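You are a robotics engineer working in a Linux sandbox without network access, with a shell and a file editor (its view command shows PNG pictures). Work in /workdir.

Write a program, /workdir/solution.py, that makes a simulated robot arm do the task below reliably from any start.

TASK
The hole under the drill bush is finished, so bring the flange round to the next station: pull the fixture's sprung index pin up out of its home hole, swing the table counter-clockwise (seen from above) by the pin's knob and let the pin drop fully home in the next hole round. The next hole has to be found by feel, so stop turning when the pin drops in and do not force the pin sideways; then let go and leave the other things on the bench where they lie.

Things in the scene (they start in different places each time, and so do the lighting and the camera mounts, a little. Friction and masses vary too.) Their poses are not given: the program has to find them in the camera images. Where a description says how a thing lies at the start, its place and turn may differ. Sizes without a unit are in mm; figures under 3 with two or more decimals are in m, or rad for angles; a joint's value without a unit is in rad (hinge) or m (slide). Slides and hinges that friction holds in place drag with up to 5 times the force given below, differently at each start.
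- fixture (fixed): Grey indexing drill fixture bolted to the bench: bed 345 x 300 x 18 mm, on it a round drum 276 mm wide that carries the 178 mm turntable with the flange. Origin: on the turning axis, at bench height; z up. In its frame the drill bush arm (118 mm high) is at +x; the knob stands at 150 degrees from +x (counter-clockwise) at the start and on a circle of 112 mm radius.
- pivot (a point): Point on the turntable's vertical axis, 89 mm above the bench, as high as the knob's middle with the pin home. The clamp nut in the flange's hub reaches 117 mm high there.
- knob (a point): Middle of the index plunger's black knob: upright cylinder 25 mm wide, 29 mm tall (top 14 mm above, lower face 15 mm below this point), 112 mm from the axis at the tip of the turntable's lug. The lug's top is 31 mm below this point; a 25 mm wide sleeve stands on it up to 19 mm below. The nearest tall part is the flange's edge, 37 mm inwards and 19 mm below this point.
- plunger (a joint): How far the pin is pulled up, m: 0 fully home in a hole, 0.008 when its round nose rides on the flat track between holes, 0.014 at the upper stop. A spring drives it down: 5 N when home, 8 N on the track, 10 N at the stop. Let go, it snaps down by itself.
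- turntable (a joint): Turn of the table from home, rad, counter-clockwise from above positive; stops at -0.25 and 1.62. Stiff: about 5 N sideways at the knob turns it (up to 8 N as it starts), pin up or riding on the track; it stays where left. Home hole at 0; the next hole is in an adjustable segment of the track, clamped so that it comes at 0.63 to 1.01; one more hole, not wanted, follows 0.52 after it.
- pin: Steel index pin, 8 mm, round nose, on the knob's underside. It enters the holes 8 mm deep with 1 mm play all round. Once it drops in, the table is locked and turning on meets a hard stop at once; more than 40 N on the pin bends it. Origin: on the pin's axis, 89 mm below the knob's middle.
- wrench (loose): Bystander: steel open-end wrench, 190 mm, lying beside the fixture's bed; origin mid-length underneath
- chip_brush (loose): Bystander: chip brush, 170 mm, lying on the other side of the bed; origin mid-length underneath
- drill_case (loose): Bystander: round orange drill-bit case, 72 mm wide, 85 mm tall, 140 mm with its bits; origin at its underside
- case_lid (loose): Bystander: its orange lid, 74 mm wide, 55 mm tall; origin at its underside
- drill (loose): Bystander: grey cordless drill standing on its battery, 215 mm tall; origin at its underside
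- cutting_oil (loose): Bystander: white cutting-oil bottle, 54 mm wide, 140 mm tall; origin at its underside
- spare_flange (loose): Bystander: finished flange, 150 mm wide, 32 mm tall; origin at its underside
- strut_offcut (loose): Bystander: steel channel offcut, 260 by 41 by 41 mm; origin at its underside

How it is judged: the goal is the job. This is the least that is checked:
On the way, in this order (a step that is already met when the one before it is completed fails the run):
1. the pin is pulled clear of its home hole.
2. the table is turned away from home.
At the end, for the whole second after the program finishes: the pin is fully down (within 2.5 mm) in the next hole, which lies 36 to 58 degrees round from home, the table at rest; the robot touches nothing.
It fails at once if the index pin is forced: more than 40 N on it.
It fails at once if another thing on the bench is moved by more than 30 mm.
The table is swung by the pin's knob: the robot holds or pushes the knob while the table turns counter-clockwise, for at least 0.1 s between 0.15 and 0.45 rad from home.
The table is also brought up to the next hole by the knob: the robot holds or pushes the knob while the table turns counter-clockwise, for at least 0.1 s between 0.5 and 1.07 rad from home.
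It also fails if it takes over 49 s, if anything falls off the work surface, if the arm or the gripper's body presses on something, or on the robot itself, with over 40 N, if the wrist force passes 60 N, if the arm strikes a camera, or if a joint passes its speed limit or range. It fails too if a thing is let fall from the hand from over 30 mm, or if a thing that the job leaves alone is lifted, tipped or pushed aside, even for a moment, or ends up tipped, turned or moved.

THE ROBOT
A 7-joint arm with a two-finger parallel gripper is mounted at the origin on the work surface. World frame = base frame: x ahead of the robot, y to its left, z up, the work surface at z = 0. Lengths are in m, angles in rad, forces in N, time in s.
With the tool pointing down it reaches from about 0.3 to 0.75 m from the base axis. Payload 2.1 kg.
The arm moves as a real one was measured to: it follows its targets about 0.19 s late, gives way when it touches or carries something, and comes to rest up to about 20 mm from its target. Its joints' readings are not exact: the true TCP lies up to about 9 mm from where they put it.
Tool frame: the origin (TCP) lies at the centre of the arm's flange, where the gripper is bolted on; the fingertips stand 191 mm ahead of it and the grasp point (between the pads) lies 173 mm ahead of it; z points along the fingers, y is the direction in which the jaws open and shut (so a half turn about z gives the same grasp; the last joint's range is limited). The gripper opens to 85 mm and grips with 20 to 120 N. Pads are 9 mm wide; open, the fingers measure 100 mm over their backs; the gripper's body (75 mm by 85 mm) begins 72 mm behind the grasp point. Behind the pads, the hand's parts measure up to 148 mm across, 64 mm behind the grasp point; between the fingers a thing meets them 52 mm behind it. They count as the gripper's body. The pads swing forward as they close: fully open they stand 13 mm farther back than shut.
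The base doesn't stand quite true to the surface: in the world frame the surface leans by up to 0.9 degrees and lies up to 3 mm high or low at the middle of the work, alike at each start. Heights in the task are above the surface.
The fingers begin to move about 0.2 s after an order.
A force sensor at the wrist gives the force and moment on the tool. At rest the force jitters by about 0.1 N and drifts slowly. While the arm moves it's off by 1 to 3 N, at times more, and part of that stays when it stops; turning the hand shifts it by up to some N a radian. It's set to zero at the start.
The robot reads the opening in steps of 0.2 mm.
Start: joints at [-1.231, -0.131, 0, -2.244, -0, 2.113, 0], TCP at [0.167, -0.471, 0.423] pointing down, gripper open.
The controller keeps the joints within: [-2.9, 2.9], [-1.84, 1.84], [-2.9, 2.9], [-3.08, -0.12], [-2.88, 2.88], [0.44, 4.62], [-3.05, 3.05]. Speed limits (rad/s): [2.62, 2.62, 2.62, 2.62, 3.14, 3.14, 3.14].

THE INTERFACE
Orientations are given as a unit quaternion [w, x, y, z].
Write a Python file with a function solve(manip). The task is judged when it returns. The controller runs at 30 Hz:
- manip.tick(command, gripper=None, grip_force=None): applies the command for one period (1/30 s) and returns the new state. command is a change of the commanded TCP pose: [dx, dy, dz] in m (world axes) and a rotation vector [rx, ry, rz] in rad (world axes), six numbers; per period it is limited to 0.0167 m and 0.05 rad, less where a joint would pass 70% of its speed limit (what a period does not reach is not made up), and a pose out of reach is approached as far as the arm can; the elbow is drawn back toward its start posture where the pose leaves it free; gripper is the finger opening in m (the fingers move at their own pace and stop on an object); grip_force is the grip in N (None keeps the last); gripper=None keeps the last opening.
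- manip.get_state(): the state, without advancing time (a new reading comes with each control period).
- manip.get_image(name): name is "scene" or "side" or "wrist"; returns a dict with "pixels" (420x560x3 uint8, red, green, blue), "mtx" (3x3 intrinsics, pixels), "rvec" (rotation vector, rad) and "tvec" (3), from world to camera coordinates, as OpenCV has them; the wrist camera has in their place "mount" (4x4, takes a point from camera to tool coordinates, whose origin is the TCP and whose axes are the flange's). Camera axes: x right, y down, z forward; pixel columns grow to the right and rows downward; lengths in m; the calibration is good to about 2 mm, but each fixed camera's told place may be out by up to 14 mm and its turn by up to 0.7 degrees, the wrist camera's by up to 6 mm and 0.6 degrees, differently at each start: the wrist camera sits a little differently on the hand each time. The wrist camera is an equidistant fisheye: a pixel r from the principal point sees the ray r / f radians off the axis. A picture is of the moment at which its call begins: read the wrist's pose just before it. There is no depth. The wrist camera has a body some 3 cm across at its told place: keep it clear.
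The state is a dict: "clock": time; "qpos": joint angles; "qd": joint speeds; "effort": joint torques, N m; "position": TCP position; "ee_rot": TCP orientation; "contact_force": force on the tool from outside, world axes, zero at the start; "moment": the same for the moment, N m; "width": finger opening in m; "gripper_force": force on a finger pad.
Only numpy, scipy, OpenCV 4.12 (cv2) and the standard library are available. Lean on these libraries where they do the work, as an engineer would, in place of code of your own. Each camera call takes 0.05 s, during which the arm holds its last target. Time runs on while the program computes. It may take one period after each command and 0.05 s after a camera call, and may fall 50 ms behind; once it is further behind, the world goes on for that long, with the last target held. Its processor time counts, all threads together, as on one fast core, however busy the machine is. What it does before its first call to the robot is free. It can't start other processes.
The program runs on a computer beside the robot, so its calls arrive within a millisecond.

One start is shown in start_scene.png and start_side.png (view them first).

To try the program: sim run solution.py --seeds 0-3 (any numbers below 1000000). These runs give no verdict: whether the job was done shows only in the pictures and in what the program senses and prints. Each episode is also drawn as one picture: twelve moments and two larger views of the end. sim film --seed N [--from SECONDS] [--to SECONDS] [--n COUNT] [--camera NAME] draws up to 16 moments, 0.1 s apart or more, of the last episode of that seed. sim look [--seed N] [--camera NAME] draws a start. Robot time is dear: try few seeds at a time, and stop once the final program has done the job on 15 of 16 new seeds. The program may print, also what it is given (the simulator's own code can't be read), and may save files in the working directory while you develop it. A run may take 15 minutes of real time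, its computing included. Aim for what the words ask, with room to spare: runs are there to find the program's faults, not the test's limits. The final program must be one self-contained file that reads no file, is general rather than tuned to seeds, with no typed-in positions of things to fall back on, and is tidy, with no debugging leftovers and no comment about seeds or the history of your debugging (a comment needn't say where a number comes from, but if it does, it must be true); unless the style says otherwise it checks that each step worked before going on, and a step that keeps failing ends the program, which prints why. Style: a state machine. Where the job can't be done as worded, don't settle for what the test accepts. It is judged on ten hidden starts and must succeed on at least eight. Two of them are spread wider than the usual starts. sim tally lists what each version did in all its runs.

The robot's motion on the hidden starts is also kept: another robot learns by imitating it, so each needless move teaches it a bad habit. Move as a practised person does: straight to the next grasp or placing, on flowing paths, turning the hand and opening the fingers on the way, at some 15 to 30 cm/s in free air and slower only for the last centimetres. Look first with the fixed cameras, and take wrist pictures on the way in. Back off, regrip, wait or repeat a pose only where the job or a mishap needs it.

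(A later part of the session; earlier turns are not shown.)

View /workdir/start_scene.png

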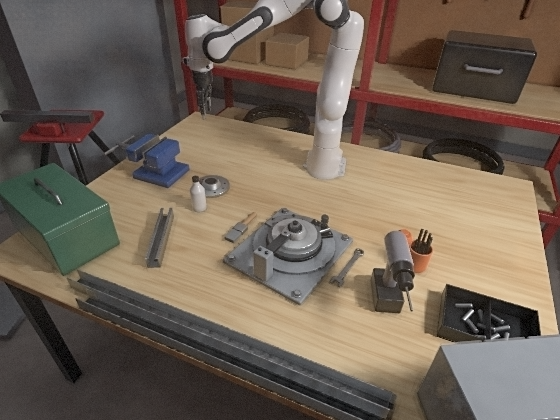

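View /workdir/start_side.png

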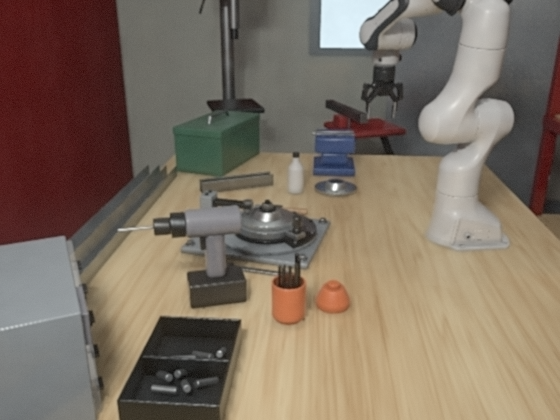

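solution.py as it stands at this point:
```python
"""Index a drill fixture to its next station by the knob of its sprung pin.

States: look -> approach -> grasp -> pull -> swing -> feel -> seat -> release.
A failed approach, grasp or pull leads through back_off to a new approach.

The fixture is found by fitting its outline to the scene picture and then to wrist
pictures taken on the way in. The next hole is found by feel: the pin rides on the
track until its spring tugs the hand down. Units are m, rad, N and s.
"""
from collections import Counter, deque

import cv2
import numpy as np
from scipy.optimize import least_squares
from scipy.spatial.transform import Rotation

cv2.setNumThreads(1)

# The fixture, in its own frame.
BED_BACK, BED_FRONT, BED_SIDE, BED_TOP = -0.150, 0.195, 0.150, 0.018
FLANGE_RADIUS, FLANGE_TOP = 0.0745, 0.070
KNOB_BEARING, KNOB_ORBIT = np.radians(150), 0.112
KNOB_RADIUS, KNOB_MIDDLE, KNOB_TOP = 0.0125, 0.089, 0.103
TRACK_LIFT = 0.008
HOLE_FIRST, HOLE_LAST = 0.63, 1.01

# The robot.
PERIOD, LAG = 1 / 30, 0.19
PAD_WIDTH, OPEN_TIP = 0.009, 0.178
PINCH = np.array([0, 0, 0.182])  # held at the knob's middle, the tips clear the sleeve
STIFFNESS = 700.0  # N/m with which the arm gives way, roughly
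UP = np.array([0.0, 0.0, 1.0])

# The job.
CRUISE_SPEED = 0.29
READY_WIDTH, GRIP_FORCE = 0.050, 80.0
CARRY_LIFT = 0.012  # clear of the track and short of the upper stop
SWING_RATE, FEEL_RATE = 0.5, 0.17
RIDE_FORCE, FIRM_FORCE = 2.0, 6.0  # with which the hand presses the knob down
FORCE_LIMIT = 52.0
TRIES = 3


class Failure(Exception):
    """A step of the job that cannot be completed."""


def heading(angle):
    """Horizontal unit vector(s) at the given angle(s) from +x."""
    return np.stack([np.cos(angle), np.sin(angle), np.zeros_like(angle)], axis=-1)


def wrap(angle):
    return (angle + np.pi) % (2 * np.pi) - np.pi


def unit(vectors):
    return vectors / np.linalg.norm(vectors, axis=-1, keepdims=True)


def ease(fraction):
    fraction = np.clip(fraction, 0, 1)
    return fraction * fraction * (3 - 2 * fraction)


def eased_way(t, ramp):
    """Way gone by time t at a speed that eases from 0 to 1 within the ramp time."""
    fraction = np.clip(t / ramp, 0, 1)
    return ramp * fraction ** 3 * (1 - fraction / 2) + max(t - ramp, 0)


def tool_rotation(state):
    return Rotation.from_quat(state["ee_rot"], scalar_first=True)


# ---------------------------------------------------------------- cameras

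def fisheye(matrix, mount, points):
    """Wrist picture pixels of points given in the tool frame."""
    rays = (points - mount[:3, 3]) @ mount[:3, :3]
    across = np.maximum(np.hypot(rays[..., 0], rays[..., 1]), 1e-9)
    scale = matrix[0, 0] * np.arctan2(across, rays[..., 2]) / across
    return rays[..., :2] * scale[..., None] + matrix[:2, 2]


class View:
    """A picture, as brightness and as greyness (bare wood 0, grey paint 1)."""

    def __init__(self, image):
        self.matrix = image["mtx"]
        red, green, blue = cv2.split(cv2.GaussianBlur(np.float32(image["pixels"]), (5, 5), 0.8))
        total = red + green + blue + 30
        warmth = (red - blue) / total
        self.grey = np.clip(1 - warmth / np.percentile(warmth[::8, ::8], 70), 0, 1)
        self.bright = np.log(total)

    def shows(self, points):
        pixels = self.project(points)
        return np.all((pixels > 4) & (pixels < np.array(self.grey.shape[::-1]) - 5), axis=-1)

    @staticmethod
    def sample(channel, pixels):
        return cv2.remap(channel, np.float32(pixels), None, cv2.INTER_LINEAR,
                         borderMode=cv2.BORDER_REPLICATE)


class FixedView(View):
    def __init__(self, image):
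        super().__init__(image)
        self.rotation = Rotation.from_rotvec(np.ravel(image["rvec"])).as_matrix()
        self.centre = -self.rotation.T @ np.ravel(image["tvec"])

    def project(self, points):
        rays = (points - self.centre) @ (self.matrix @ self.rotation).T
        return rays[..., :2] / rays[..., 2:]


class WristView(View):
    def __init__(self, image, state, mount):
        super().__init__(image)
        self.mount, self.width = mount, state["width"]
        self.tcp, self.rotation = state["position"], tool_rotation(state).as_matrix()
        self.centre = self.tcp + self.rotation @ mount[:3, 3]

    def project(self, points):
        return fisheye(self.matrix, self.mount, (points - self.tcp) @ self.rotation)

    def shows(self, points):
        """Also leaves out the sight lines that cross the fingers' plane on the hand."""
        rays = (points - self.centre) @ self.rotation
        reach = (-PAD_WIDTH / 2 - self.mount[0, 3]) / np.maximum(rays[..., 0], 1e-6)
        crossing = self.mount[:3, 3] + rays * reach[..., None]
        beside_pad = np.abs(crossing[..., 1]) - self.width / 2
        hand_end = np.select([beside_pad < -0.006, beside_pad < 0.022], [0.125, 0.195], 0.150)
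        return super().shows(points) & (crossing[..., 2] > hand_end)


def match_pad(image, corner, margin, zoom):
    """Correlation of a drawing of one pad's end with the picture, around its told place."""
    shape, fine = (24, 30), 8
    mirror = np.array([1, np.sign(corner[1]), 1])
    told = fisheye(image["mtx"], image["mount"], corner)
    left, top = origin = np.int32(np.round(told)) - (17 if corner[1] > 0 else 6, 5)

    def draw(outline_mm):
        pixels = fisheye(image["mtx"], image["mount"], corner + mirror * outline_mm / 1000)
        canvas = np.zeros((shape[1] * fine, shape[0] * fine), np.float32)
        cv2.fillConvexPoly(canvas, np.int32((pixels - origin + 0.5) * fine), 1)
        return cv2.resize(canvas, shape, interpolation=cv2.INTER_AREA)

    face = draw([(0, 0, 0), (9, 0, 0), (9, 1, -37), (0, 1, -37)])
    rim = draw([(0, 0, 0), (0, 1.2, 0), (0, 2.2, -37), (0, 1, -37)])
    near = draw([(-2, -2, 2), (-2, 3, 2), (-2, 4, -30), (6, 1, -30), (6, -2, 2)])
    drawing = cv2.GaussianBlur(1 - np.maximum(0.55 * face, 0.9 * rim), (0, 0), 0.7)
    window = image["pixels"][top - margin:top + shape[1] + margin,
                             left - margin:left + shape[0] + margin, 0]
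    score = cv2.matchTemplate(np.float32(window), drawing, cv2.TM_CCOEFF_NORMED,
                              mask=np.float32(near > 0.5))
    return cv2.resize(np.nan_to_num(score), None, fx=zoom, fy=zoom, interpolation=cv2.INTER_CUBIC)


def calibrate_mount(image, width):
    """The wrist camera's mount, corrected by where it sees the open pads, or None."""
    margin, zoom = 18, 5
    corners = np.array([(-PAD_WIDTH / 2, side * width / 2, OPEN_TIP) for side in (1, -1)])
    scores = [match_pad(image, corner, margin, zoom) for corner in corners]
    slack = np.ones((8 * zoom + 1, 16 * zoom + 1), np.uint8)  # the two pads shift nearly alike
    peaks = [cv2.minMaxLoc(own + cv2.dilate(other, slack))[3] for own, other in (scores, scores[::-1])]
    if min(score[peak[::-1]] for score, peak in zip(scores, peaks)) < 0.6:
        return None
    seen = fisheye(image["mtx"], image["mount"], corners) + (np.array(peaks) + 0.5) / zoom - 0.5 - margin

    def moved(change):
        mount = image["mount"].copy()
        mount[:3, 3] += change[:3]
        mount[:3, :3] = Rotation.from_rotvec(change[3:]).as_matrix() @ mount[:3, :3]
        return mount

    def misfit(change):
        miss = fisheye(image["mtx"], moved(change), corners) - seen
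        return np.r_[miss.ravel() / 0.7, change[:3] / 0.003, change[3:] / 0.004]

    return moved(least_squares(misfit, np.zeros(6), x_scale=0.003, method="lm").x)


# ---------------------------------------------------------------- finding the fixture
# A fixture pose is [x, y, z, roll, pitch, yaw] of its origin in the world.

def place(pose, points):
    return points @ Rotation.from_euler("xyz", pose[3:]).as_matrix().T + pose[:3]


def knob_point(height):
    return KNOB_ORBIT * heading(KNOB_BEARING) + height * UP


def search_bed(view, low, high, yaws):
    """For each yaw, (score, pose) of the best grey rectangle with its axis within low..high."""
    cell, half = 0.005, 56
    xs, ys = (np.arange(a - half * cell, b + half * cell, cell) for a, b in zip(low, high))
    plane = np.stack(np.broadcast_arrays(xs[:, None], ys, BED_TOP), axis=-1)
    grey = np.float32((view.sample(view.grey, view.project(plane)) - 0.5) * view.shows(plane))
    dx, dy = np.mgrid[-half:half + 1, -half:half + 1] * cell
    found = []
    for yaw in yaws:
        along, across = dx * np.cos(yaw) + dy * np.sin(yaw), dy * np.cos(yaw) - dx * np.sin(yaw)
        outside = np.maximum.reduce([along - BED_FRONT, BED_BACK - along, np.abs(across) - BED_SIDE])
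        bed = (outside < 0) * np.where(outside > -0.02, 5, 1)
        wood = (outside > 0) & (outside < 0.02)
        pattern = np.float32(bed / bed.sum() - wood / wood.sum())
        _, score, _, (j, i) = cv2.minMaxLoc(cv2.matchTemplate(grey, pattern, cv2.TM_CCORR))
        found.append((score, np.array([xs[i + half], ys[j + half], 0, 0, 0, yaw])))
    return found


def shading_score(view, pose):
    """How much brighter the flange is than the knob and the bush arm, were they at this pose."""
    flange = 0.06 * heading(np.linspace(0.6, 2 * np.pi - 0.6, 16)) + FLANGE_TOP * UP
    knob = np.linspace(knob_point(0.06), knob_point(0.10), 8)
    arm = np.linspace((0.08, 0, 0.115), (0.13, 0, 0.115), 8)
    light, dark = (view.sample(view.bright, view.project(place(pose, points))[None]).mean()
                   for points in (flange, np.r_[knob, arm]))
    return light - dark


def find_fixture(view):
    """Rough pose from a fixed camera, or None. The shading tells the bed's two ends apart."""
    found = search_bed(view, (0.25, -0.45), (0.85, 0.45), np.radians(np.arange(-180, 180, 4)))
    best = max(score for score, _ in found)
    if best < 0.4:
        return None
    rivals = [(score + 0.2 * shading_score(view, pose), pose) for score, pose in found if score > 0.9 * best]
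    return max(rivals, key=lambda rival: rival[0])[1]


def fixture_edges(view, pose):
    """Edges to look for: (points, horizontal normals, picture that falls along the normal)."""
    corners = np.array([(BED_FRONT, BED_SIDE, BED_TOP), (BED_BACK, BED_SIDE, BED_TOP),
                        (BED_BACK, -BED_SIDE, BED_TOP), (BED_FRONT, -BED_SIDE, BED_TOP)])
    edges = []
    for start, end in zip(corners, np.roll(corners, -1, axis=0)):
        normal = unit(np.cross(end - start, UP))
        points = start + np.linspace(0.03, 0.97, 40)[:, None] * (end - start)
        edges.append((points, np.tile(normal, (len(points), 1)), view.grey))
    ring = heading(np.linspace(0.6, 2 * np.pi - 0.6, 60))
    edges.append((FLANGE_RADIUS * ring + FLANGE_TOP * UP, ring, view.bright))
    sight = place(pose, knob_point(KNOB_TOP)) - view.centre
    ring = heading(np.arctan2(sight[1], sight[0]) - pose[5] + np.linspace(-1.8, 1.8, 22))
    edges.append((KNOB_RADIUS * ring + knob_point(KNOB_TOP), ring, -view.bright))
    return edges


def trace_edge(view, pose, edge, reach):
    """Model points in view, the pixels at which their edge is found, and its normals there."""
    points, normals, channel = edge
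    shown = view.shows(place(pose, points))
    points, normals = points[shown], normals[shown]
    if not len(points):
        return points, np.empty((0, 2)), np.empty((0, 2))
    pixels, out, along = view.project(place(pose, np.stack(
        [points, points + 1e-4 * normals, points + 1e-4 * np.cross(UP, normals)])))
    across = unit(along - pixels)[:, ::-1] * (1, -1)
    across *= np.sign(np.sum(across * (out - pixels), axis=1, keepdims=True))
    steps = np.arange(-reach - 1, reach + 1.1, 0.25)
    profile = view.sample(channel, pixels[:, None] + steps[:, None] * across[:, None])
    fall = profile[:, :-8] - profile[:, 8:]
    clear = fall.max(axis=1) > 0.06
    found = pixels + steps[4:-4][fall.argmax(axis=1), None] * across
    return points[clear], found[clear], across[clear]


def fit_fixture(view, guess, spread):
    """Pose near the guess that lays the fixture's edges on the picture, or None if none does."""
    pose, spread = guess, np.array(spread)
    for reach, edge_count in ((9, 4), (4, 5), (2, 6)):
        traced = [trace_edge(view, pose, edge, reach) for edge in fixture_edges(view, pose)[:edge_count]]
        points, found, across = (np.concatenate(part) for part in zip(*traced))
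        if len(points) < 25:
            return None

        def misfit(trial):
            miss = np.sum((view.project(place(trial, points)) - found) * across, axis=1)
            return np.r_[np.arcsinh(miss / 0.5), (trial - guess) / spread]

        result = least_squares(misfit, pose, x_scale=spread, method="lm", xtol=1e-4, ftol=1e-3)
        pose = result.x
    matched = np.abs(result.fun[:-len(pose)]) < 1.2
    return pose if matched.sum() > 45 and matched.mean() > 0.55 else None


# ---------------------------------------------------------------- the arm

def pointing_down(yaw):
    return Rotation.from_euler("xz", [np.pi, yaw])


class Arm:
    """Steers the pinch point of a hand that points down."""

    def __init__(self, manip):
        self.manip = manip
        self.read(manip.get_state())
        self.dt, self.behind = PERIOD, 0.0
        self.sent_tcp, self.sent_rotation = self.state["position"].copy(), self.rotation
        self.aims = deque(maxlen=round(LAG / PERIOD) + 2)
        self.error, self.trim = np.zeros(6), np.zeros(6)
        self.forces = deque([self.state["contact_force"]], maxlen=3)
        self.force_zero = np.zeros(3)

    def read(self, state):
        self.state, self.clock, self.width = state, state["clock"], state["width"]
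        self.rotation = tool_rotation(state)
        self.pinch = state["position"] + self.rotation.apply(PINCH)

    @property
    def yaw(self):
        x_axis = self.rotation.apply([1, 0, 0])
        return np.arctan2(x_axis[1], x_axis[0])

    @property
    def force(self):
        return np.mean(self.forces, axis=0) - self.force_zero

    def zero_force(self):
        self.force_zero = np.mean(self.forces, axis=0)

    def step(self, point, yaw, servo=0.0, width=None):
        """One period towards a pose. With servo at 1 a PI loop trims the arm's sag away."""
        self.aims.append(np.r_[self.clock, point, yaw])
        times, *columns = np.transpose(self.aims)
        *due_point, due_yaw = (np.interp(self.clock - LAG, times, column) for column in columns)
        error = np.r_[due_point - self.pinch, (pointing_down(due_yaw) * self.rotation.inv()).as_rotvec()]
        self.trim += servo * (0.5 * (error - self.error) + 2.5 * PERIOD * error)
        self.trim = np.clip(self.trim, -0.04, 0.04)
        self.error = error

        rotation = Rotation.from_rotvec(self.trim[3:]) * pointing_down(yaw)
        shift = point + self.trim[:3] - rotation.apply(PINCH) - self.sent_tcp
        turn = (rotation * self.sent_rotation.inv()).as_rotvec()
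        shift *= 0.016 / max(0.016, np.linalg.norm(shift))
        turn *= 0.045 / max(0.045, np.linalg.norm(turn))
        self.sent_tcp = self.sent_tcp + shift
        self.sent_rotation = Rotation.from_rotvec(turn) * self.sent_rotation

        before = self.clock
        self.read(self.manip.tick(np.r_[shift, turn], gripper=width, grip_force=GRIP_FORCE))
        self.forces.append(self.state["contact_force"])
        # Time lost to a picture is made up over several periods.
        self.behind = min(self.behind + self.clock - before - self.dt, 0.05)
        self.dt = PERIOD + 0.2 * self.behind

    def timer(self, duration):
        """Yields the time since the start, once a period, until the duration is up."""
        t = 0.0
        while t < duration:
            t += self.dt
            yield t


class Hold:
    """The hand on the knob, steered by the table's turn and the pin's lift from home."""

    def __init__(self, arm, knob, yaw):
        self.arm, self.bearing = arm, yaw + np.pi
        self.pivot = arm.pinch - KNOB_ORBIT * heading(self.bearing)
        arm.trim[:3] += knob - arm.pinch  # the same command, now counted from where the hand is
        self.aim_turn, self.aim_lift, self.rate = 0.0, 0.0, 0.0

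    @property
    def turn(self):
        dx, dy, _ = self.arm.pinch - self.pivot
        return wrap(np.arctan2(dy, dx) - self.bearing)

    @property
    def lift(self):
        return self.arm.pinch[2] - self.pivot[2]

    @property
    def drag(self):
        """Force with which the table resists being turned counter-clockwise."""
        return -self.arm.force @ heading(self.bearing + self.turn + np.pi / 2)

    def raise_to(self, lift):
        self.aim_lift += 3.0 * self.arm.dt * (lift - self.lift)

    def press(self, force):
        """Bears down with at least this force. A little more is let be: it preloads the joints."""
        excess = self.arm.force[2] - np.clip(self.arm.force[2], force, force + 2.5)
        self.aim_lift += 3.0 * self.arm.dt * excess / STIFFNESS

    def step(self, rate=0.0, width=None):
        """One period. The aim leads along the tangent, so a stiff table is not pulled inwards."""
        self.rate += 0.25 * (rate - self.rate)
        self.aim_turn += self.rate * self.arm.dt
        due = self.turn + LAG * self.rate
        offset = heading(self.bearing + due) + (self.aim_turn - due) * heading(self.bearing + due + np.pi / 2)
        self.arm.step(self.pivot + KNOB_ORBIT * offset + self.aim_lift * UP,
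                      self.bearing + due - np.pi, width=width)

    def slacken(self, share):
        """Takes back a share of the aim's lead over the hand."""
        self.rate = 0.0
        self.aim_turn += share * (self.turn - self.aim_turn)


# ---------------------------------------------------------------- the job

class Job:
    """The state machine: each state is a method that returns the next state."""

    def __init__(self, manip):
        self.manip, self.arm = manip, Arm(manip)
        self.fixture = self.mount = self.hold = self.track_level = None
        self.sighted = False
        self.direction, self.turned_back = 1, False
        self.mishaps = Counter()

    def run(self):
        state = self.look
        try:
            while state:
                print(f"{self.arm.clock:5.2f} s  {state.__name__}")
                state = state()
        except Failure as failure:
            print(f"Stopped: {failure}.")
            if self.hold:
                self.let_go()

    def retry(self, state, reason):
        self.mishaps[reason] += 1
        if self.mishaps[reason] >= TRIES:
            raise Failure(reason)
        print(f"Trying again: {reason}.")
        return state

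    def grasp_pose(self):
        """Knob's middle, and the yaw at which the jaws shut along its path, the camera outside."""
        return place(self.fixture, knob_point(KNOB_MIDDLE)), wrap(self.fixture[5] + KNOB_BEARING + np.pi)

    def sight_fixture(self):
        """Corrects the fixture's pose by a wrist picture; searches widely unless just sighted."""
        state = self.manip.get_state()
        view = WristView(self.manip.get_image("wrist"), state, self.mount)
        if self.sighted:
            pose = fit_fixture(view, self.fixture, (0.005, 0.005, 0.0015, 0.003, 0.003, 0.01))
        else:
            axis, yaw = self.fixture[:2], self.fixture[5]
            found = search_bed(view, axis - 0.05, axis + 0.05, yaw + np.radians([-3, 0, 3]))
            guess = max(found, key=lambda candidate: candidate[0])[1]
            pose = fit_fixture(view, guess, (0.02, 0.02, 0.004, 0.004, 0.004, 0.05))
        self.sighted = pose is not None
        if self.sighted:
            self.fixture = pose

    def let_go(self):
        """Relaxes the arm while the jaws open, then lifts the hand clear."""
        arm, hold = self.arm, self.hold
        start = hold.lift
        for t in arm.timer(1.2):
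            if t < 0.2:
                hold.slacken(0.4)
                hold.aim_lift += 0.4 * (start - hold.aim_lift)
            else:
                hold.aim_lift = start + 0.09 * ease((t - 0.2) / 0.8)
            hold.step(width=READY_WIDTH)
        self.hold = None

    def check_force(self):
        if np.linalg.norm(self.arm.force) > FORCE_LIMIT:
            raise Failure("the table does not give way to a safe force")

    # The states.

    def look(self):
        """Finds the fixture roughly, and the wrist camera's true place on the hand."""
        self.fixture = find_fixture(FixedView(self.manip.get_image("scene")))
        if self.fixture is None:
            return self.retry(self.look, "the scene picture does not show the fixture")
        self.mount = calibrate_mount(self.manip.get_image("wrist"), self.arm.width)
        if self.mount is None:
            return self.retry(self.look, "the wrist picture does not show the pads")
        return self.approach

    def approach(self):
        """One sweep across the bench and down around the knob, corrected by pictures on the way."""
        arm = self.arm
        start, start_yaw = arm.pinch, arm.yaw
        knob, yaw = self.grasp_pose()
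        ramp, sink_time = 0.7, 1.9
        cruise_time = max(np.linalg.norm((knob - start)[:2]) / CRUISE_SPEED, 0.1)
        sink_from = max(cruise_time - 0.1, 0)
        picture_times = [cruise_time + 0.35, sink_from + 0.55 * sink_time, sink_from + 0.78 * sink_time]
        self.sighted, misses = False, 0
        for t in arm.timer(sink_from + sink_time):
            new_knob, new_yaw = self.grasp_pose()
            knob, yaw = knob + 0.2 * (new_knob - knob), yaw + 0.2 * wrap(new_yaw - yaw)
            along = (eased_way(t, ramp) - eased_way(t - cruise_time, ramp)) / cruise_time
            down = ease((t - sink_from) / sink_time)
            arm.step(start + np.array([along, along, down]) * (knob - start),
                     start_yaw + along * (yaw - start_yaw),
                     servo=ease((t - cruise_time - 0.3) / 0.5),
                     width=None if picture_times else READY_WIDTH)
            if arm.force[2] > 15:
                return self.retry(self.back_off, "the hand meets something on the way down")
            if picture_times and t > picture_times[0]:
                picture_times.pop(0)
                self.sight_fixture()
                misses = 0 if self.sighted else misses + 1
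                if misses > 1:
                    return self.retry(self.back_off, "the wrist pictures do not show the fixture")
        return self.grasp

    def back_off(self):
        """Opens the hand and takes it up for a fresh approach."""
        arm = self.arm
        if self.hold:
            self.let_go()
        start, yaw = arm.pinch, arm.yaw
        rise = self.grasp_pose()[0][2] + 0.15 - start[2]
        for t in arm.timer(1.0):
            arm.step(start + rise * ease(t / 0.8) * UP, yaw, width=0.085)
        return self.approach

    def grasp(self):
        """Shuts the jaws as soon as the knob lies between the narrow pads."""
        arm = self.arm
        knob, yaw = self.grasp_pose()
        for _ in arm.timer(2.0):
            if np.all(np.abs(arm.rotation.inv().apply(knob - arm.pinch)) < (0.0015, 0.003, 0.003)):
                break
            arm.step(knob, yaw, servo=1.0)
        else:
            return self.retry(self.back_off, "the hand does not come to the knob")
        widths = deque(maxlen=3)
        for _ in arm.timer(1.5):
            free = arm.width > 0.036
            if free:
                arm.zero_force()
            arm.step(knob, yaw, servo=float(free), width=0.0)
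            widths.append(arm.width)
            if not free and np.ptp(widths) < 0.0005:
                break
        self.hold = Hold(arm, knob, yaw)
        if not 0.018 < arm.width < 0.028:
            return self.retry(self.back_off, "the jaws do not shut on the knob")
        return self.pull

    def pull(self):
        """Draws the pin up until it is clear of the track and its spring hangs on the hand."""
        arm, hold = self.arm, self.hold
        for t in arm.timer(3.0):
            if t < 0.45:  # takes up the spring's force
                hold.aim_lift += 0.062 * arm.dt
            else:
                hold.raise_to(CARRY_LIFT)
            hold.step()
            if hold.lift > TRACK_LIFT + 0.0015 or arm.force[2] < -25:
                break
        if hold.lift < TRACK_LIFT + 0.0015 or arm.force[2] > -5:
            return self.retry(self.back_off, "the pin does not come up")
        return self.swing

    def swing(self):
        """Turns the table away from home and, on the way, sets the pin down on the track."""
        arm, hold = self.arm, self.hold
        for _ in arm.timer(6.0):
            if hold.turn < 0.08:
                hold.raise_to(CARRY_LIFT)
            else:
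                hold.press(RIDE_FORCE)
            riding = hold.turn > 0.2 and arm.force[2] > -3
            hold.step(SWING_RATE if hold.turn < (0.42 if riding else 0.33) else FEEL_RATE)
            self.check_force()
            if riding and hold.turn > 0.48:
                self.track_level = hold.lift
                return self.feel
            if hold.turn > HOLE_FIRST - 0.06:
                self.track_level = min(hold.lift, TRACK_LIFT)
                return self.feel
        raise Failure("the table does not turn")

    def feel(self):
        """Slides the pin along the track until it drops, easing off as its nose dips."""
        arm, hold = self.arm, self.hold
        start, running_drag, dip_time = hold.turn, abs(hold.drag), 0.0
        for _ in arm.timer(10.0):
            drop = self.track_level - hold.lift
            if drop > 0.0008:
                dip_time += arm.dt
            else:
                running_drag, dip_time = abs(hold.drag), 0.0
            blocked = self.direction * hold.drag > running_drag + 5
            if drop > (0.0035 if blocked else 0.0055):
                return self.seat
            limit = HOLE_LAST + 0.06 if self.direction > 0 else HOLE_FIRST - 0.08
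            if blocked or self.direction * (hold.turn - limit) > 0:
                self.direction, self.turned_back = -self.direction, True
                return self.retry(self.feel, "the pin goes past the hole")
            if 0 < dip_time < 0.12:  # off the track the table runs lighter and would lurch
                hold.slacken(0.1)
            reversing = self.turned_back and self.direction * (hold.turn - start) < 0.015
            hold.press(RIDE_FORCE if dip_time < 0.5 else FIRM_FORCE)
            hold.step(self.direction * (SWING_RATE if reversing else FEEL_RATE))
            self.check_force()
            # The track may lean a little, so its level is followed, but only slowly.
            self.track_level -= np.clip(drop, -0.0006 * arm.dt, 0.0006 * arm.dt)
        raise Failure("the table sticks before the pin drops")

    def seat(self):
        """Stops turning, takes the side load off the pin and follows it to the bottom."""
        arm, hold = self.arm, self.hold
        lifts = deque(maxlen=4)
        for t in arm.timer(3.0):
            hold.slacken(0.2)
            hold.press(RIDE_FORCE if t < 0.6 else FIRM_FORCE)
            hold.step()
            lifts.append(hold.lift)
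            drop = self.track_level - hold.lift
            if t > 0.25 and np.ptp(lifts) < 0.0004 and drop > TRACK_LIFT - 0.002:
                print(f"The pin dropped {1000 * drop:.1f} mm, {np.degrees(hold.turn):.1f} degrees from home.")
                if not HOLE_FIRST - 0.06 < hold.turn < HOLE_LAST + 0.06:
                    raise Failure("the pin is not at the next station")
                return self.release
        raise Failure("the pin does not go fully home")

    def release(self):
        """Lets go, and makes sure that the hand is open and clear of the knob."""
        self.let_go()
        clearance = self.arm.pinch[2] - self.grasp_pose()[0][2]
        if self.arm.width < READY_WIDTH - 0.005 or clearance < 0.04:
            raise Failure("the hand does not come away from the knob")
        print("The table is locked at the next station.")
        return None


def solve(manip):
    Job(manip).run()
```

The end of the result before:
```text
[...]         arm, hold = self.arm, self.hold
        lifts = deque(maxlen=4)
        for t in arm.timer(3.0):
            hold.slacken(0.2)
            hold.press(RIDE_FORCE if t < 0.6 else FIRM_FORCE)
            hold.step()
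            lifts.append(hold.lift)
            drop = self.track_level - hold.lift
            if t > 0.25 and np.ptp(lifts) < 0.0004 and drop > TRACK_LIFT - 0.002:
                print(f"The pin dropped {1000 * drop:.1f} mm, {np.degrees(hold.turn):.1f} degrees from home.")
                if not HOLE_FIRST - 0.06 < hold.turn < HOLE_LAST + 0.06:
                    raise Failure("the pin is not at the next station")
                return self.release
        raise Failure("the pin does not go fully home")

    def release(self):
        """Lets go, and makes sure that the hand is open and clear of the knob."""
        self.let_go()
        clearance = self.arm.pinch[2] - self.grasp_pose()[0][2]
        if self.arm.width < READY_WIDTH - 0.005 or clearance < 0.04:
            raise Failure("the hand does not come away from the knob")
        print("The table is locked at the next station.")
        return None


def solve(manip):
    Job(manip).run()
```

```bash
cd /workdir; python3 - <<'E'
s=open('part_motion.py').read()
s=s.replace('''        offset = heading(self.bearing + due) + (self.aim_turn - due) * heading(self.bearing + due + np.pi / 2)
        self.arm.step(self.pivot + KNOB_ORBIT * offset + self.aim_lift * UP,
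                      self.bearing + due - np.pi, width=width)
''','''        bearing = self.bearing + due
        offset = heading(bearing) + (self.aim_turn - due) * heading(bearing + np.pi / 2)
        self.arm.step(self.pivot + KNOB_ORBIT * offset + self.aim_lift * UP, bearing - np.pi, width=width)
''')
s=s.replace('''print(f"The pin dropped {1000 * drop:.1f} mm, {np.degrees(hold.turn):.1f} degrees from home.")''','''print(f"The pin dropped {1000 * drop:.1f} mm at {np.degrees(hold.turn):.1f} degrees.")''')
open('part_motion.py','w').write(s)
s=open('part_vision.py').read()
s=s.replace('''    rivals = [(score + 0.2 * shading_score(view, pose), pose) for score, pose in found if score > 0.9 * best]
''','''    rivals = [(score + 0.2 * shading_score(view, pose), pose)
              for score, pose in found if score > 0.9 * best]
''')
open('part_vision.py','w').write(s)
E
cat part_vision.py part_motion.py | grep -v '#DEV' > solution.py; sim run solution.py --seeds 200-207
```

```text
seed 200: ran (12.12 s)
  peaks (forces smoothed over 0.04 s; joint_speed as a share of its limit): {'wrist_N': 19.52, 'joint_speed': 0.23}
  printed:
     0.00 s  look
     0.00 s  approach
     4.22 s  grasp
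     4.68 s  pull
     5.52 s  swing
     7.55 s  feel
     9.35 s  seat
    The pin dropped 7.4 mm at 46.9 degrees.
     9.62 s  release
    The table is locked at the next station.
seed 201: ran (12.32 s, 0.07 s of it while the program computed)
  peaks (forces smoothed over 0.04 s; joint_speed as a share of its limit): {'wrist_N': 20.76, 'joint_speed': 0.21}
  printed:
     0.00 s  look
     0.00 s  approach
     4.16 s  grasp
     4.62 s  pull
     5.42 s  swing
     7.36 s  feel
     9.56 s  seat
    The pin dropped 7.4 mm at 49.7 degrees.
     9.82 s  release
    The table is locked at the next station.
seed 202: ran (11.05 s)
  peaks (forces smoothed over 0.04 s; joint_speed as a share of its limit): {'wrist_N': 16.21, 'joint_speed': 0.2}
  printed:
     0.00 s  look
     0.00 s  approach
     3.95 s  grasp
     4.45 s  pull
     5.18 s  swing
     6.95 s  feel
     8.28 s  seat
    The pin dropped 7.4 mm at 43.7 degrees.
     8.55 s  release
    The table is locked at the next station.
seed 203: ran (11.08 s)
  peaks (forces smoothed over 0.04 s; joint_speed as a share of its limit): {'wrist_N': 16.54, 'joint_speed': 0.18}
  printed:
     0.00 s  look
     0.00 s  approach
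     3.88 s  grasp
     4.35 s  pull
     5.15 s  swing
     6.98 s  feel
     8.32 s  seat
    The pin dropped 7.3 mm at 42.6 degrees.
     8.58 s  release
    The table is locked at the next station.
seed 204: ran (10.72 s)
  peaks (forces smoothed over 0.04 s; joint_speed as a share of its limit): {'wrist_N': 14.25, 'joint_speed': 0.22}
  printed:
     0.00 s  look
     0.00 s  approach
     4.15 s  grasp
     4.65 s  pull
     5.48 s  swing
     7.32 s  feel
     7.95 s  seat
    The pin dropped 7.6 mm at 35.4 degrees.
     8.22 s  release
    The table is locked at the next station.
seed 205: ran (11.38 s, 0.07 s of it while the program computed)
  peaks (forces smoothed over 0.04 s; joint_speed as a share of its limit): {'wrist_N': 18.19, 'joint_speed': 0.18}
  printed:
     0.00 s  look
     0.00 s  approach
     3.85 s  grasp
     4.32 s  pull
     5.15 s  swing
     7.08 s  feel
     8.62 s  seat
    The pin dropped 7.5 mm at 44.1 degrees.
     8.88 s  release
    The table is locked at the next station.
seed 206: ran (12.87 s, 0.06 s of it while the program computed)
  peaks (forces smoothed over 0.04 s; joint_speed as a share of its limit): {'wrist_N': 15.96, 'joint_speed': 0.24}
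  printed:
     0.00 s  look
     0.00 s  approach
     4.41 s  grasp
     4.91 s  pull
     5.67 s  swing
     7.51 s  feel
    10.11 s  seat
    The pin dropped 7.3 mm at 54.1 degrees.
    10.38 s  release
    The table is locked at the next station.
seed 207: ran (12.48 s)
  peaks (forces smoothed over 0.04 s; joint_speed as a share of its limit): {'wrist_N': 15.61, 'joint_speed': 0.22}
  printed:
     0.00 s  look
     0.00 s  approach
     4.22 s  grasp
     4.68 s  pull
     5.45 s  swing
     7.22 s  feel
     9.72 s  seat
    The pin dropped 7.3 mm at 52.9 degrees.
     9.98 s  release
    The table is locked at the next station.
seed 200 drawn, picture: /workdir/pics/film_38_200.png
seed 201 drawn, picture: /workdir/pics/film_38_201.png
seed 202 drawn, picture: /workdir/pics/film_38_202.png
seed 203 drawn, picture: /workdir/pics/film_38_203.png
seed 204 drawn, picture: /workdir/pics/film_38_204.png
seed 205 drawn, picture: /workdir/pics/film_38_205.png
seed 206 drawn, picture: /workdir/pics/film_38_206.png
seed 207 drawn, picture: /workdir/pics/film_38_207.png
8 run
```

```bash
cd /workdir; sim run solution.py --seeds 208-215 | grep -vE ' s  (look|approach|pull|swing|feel|seat|release)|printed'; python3 - <<'E'
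import cv2,glob,numpy as np
fs=sorted(glob.glob('pics/film_*_2[01][0-9].png'),key=lambda f:f[-7:]);print(len(fs))
ims=[cv2.imread(f) for f in fs]
W=[cv2.resize(i[675+110:675+370,150:450],None,fx=1.6,fy=1.6,interpolation=cv2.INTER_CUBIC) for i in ims]
cv2.imwrite('m.png',np.vstack([np.hstack(W[i:i+4]) for i in range(0,16,4)]))
S=[cv2.resize(i[675+110:675+330,740:1020],None,fx=1.75,fy=1.75,interpolation=cv2.INTER_CUBIC) for i in ims]
cv2.imwrite('m2.png',np.vstack([np.hstack(S[i:i+4]) for i in range(0,16,4)]))
E
```

View /workdir/m.png

View /workdir/m2.png

```text
seed 208: ran (13.25 s)
  peaks (forces smoothed over 0.04 s; joint_speed as a share of its limit): {'wrist_N': 16.36, 'joint_speed': 0.21}
     4.15 s  grasp
    The pin dropped 7.4 mm at 55.9 degrees.
    The table is locked at the next station.
seed 209: ran (10.87 s, 0.06 s of it while the program computed)
  peaks (forces smoothed over 0.04 s; joint_speed as a share of its limit): {'wrist_N': 15.58, 'joint_speed': 0.21}
     4.17 s  grasp
    The pin dropped 7.3 mm at 38.6 degrees.
    The table is locked at the next station.
seed 210: ran (10.58 s)
  peaks (forces smoothed over 0.04 s; joint_speed as a share of its limit): {'wrist_N': 17.71, 'joint_speed': 0.2}
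     4.05 s  grasp
    The pin dropped 7.5 mm at 36.7 degrees.
    The table is locked at the next station.
seed 211: ran (11.48 s)
  peaks (forces smoothed over 0.04 s; joint_speed as a share of its limit): {'wrist_N': 18.29, 'joint_speed': 0.21}
     4.05 s  grasp
    The pin dropped 7.3 mm at 42.4 degrees.
    The table is locked at the next station.
seed 212: ran (10.92 s)
  peaks (forces smoothed over 0.04 s; joint_speed as a share of its limit): {'wrist_N': 19.67, 'joint_speed': 0.18}
     3.78 s  grasp
    The pin dropped 7.3 mm at 38.5 degrees.
    The table is locked at the next station.
seed 213: ran (11.45 s)
  peaks (forces smoothed over 0.04 s; joint_speed as a share of its limit): {'wrist_N': 16.21, 'joint_speed': 0.21}
     4.15 s  grasp
    The pin dropped 7.4 mm at 45.0 degrees.
    The table is locked at the next station.
seed 214: ran (11.52 s)
  peaks (forces smoothed over 0.04 s; joint_speed as a share of its limit): {'wrist_N': 16.85, 'joint_speed': 0.22}
     4.08 s  grasp
    The pin dropped 7.4 mm at 46.0 degrees.
    The table is locked at the next station.
seed 215: ran (12.08 s)
  peaks (forces smoothed over 0.04 s; joint_speed as a share of its limit): {'wrist_N': 21.1, 'joint_speed': 0.17}
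     3.75 s  grasp
    The pin dropped 7.5 mm at 45.8 degrees.
    The table is locked at the next station.
seed 208 drawn, picture: /workdir/pics/film_46_208.png
seed 209 drawn, picture: /workdir/pics/film_46_209.png
seed 210 drawn, picture: /workdir/pics/film_46_210.png
seed 211 drawn, picture: /workdir/pics/film_46_211.png
seed 212 drawn, picture: /workdir/pics/film_46_212.png
seed 213 drawn, picture: /workdir/pics/film_46_213.png
seed 214 drawn, picture: /workdir/pics/film_46_214.png
seed 215 drawn, picture: /workdir/pics/film_46_215.png
8 run
16
```

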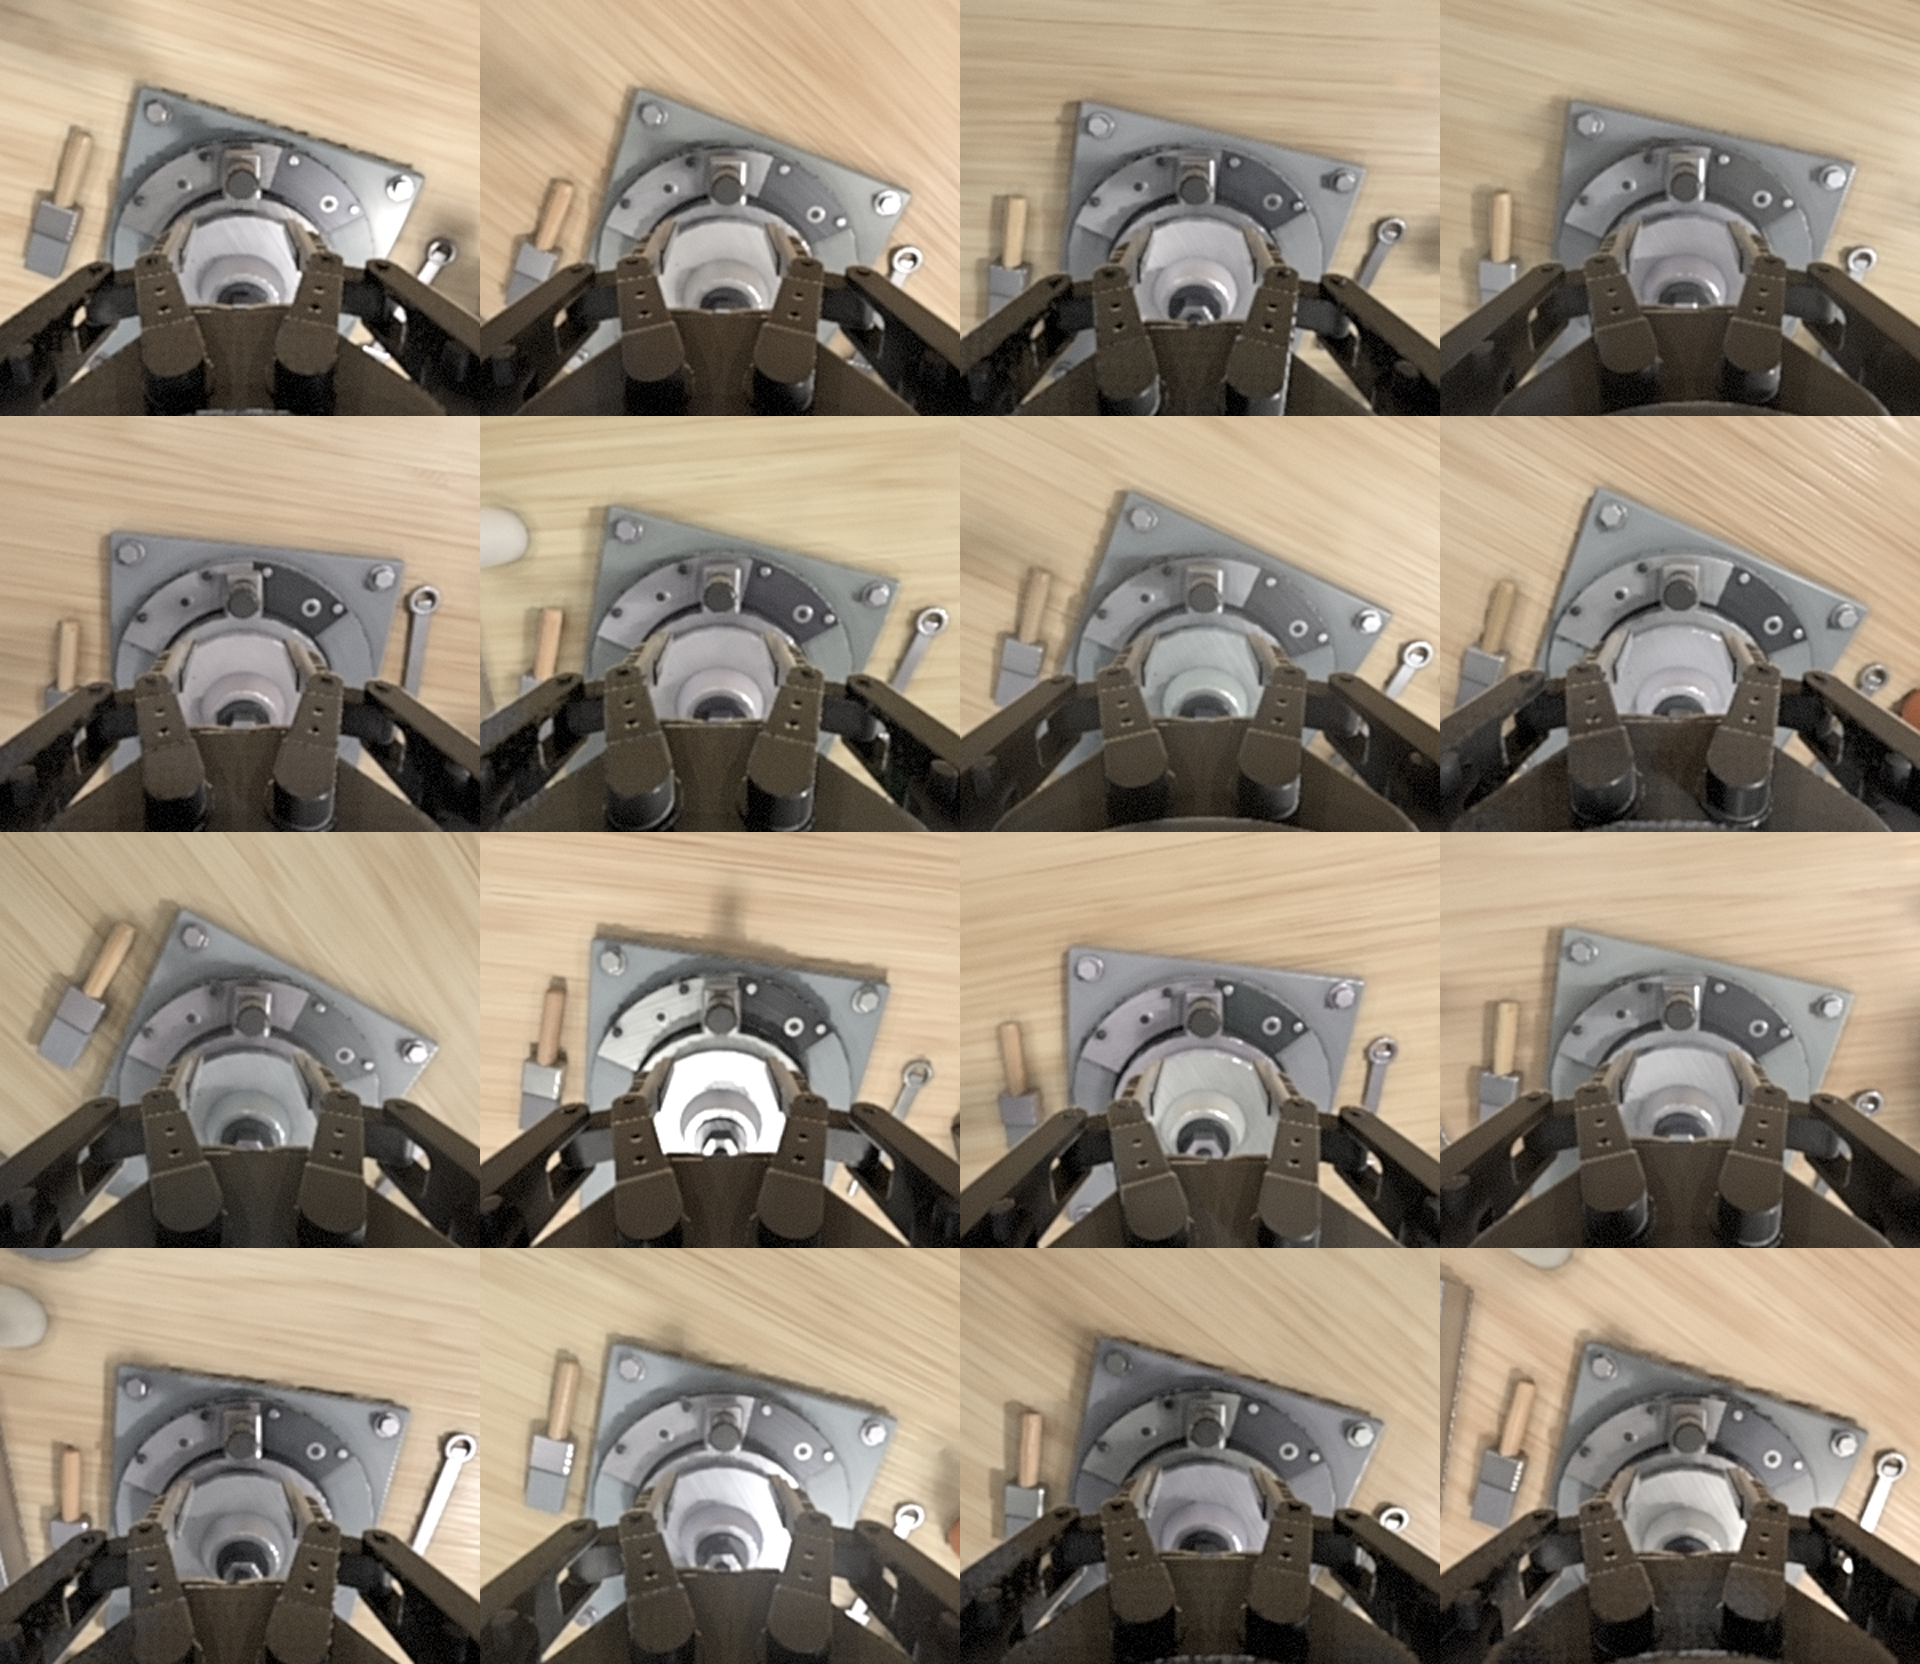

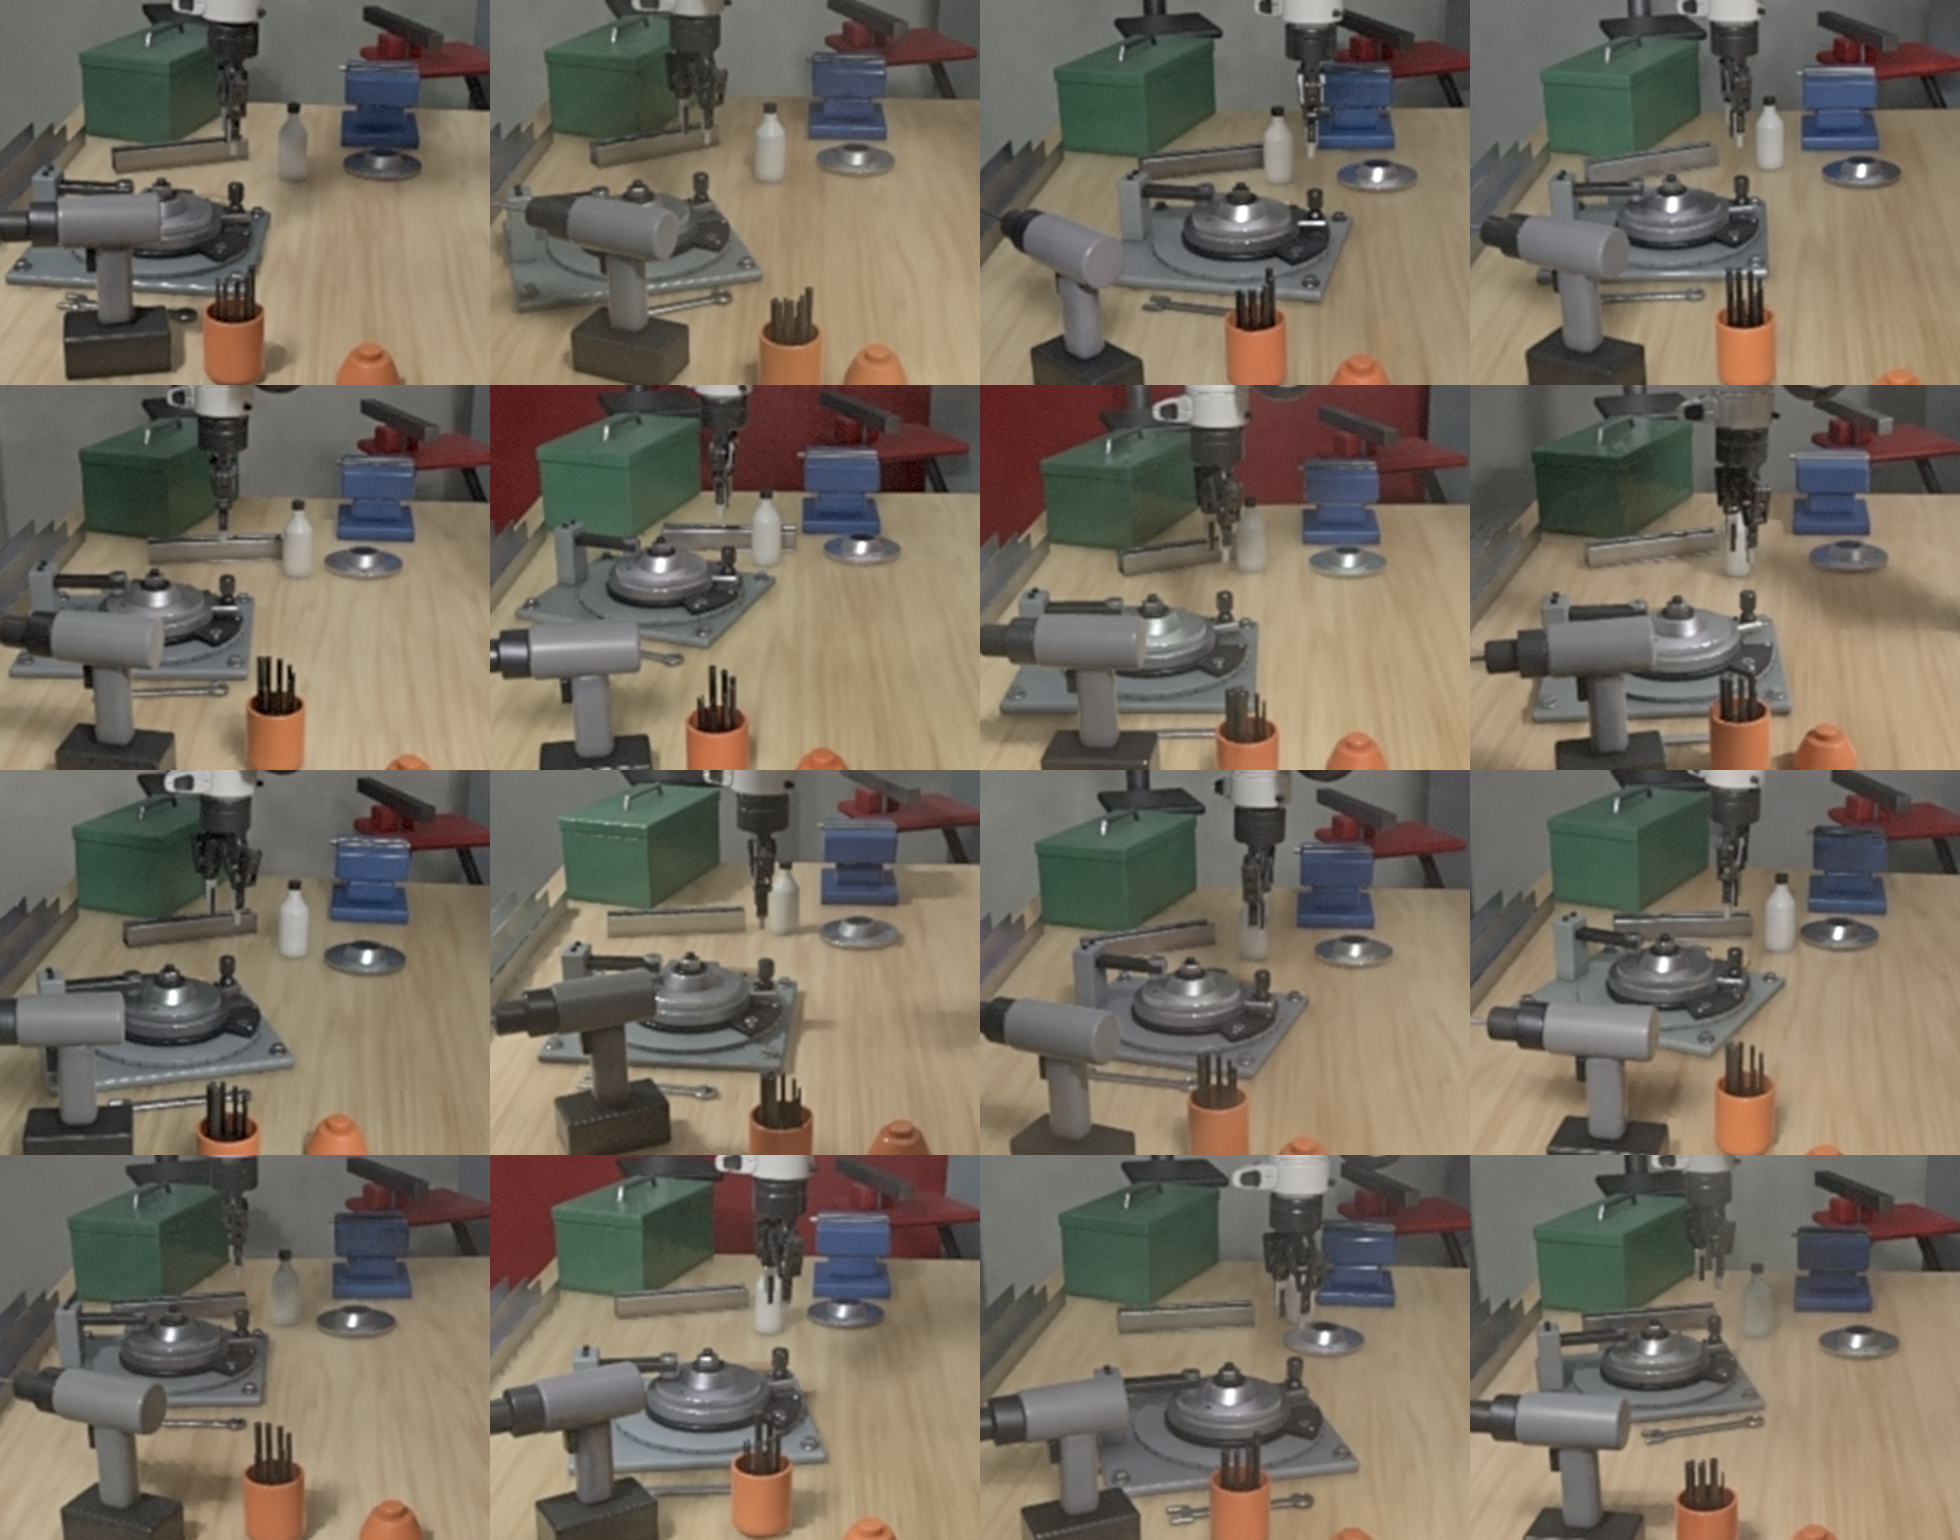

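```bash
cd /workdir; sim tally; grep -nE 'DEV|seed|pickle|open\(' solution.py; sed -n 1,45p solution.py; wc -l solution.py
```

```text
version 1, probe0.py: 12 runs, on seeds 0-11; peak wrist force 0 N, highest fall 0 mm, largest shift of a thing to be left alone 0 mm
version 2, probe1.py: 3 runs, on seeds 0-2; peak wrist force 2 N, highest fall 0 mm, largest shift of a thing to be left alone 0 mm
version 3, dev.py: 1 runs, on seeds 0; peak wrist force 14 N, highest fall 0 mm, largest shift of a thing to be left alone 0 mm
version 4, dev.py: 4 runs, on seeds 1-4; peak wrist force 18 N, highest fall 0 mm, largest shift of a thing to be left alone 0 mm
version 5, dev.py: 5 runs, on seeds 4-8; peak wrist force 28 N, highest fall 0 mm, largest shift of a thing to be left alone 0 mm
version 6, fault.py: 1 runs, on seeds 3; peak wrist force 25 N, highest fall 0 mm, largest shift of a thing to be left alone 0 mm
version 7, dev.py: 4 runs, on seeds 4-7; peak wrist force 19 N, highest fall 0 mm, largest shift of a thing to be left alone 0 mm
version 8, solution.py as it stands: 16 runs, on seeds 200-215; peak wrist force 21 N, highest fall 0 mm, largest shift of a thing to be left alone 0 mm
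"""Index a drill fixture to its next station by the knob of its sprung pin.

States: look -> approach -> grasp -> pull -> swing -> feel -> seat -> release.
A failed approach, grasp or pull leads through back_off to a new approach.

The fixture is found by fitting its outline to the scene picture and then to wrist
pictures taken on the way in. The next hole is found by feel: the pin rides on the
track until its spring tugs the hand down. Units are m, rad, N and s.
"""
from collections import Counter, deque

import cv2
import numpy as np
from scipy.optimize import least_squares
from scipy.spatial.transform import Rotation

cv2.setNumThreads(1)

# The fixture, in its own frame.
BED_BACK, BED_FRONT, BED_SIDE, BED_TOP = -0.150, 0.195, 0.150, 0.018
FLANGE_RADIUS, FLANGE_TOP = 0.0745, 0.070
KNOB_BEARING, KNOB_ORBIT = np.radians(150), 0.112
KNOB_RADIUS, KNOB_MIDDLE, KNOB_TOP = 0.0125, 0.089, 0.103
TRACK_LIFT = 0.008
HOLE_FIRST, HOLE_LAST = 0.63, 1.01

# The robot.
PERIOD, LAG = 1 / 30, 0.19
PAD_WIDTH, OPEN_TIP = 0.009, 0.178
PINCH = np.array([0, 0, 0.182])  # held at the knob's middle, the tips clear the sleeve
STIFFNESS = 700.0  # N/m with which the arm gives way, roughly
UP = np.array([0.0, 0.0, 1.0])

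# The job.
CRUISE_SPEED = 0.29
READY_WIDTH, GRIP_FORCE = 0.050, 80.0
CARRY_LIFT = 0.012  # clear of the track and short of the upper stop
SWING_RATE, FEEL_RATE = 0.5, 0.17
RIDE_FORCE, FIRM_FORCE = 2.0, 6.0  # with which the hand presses the knob down
FORCE_LIMIT = 52.0
TRIES = 3


class Failure(Exception):
    """A step of the job that cannot be completed."""
638 solution.py
```

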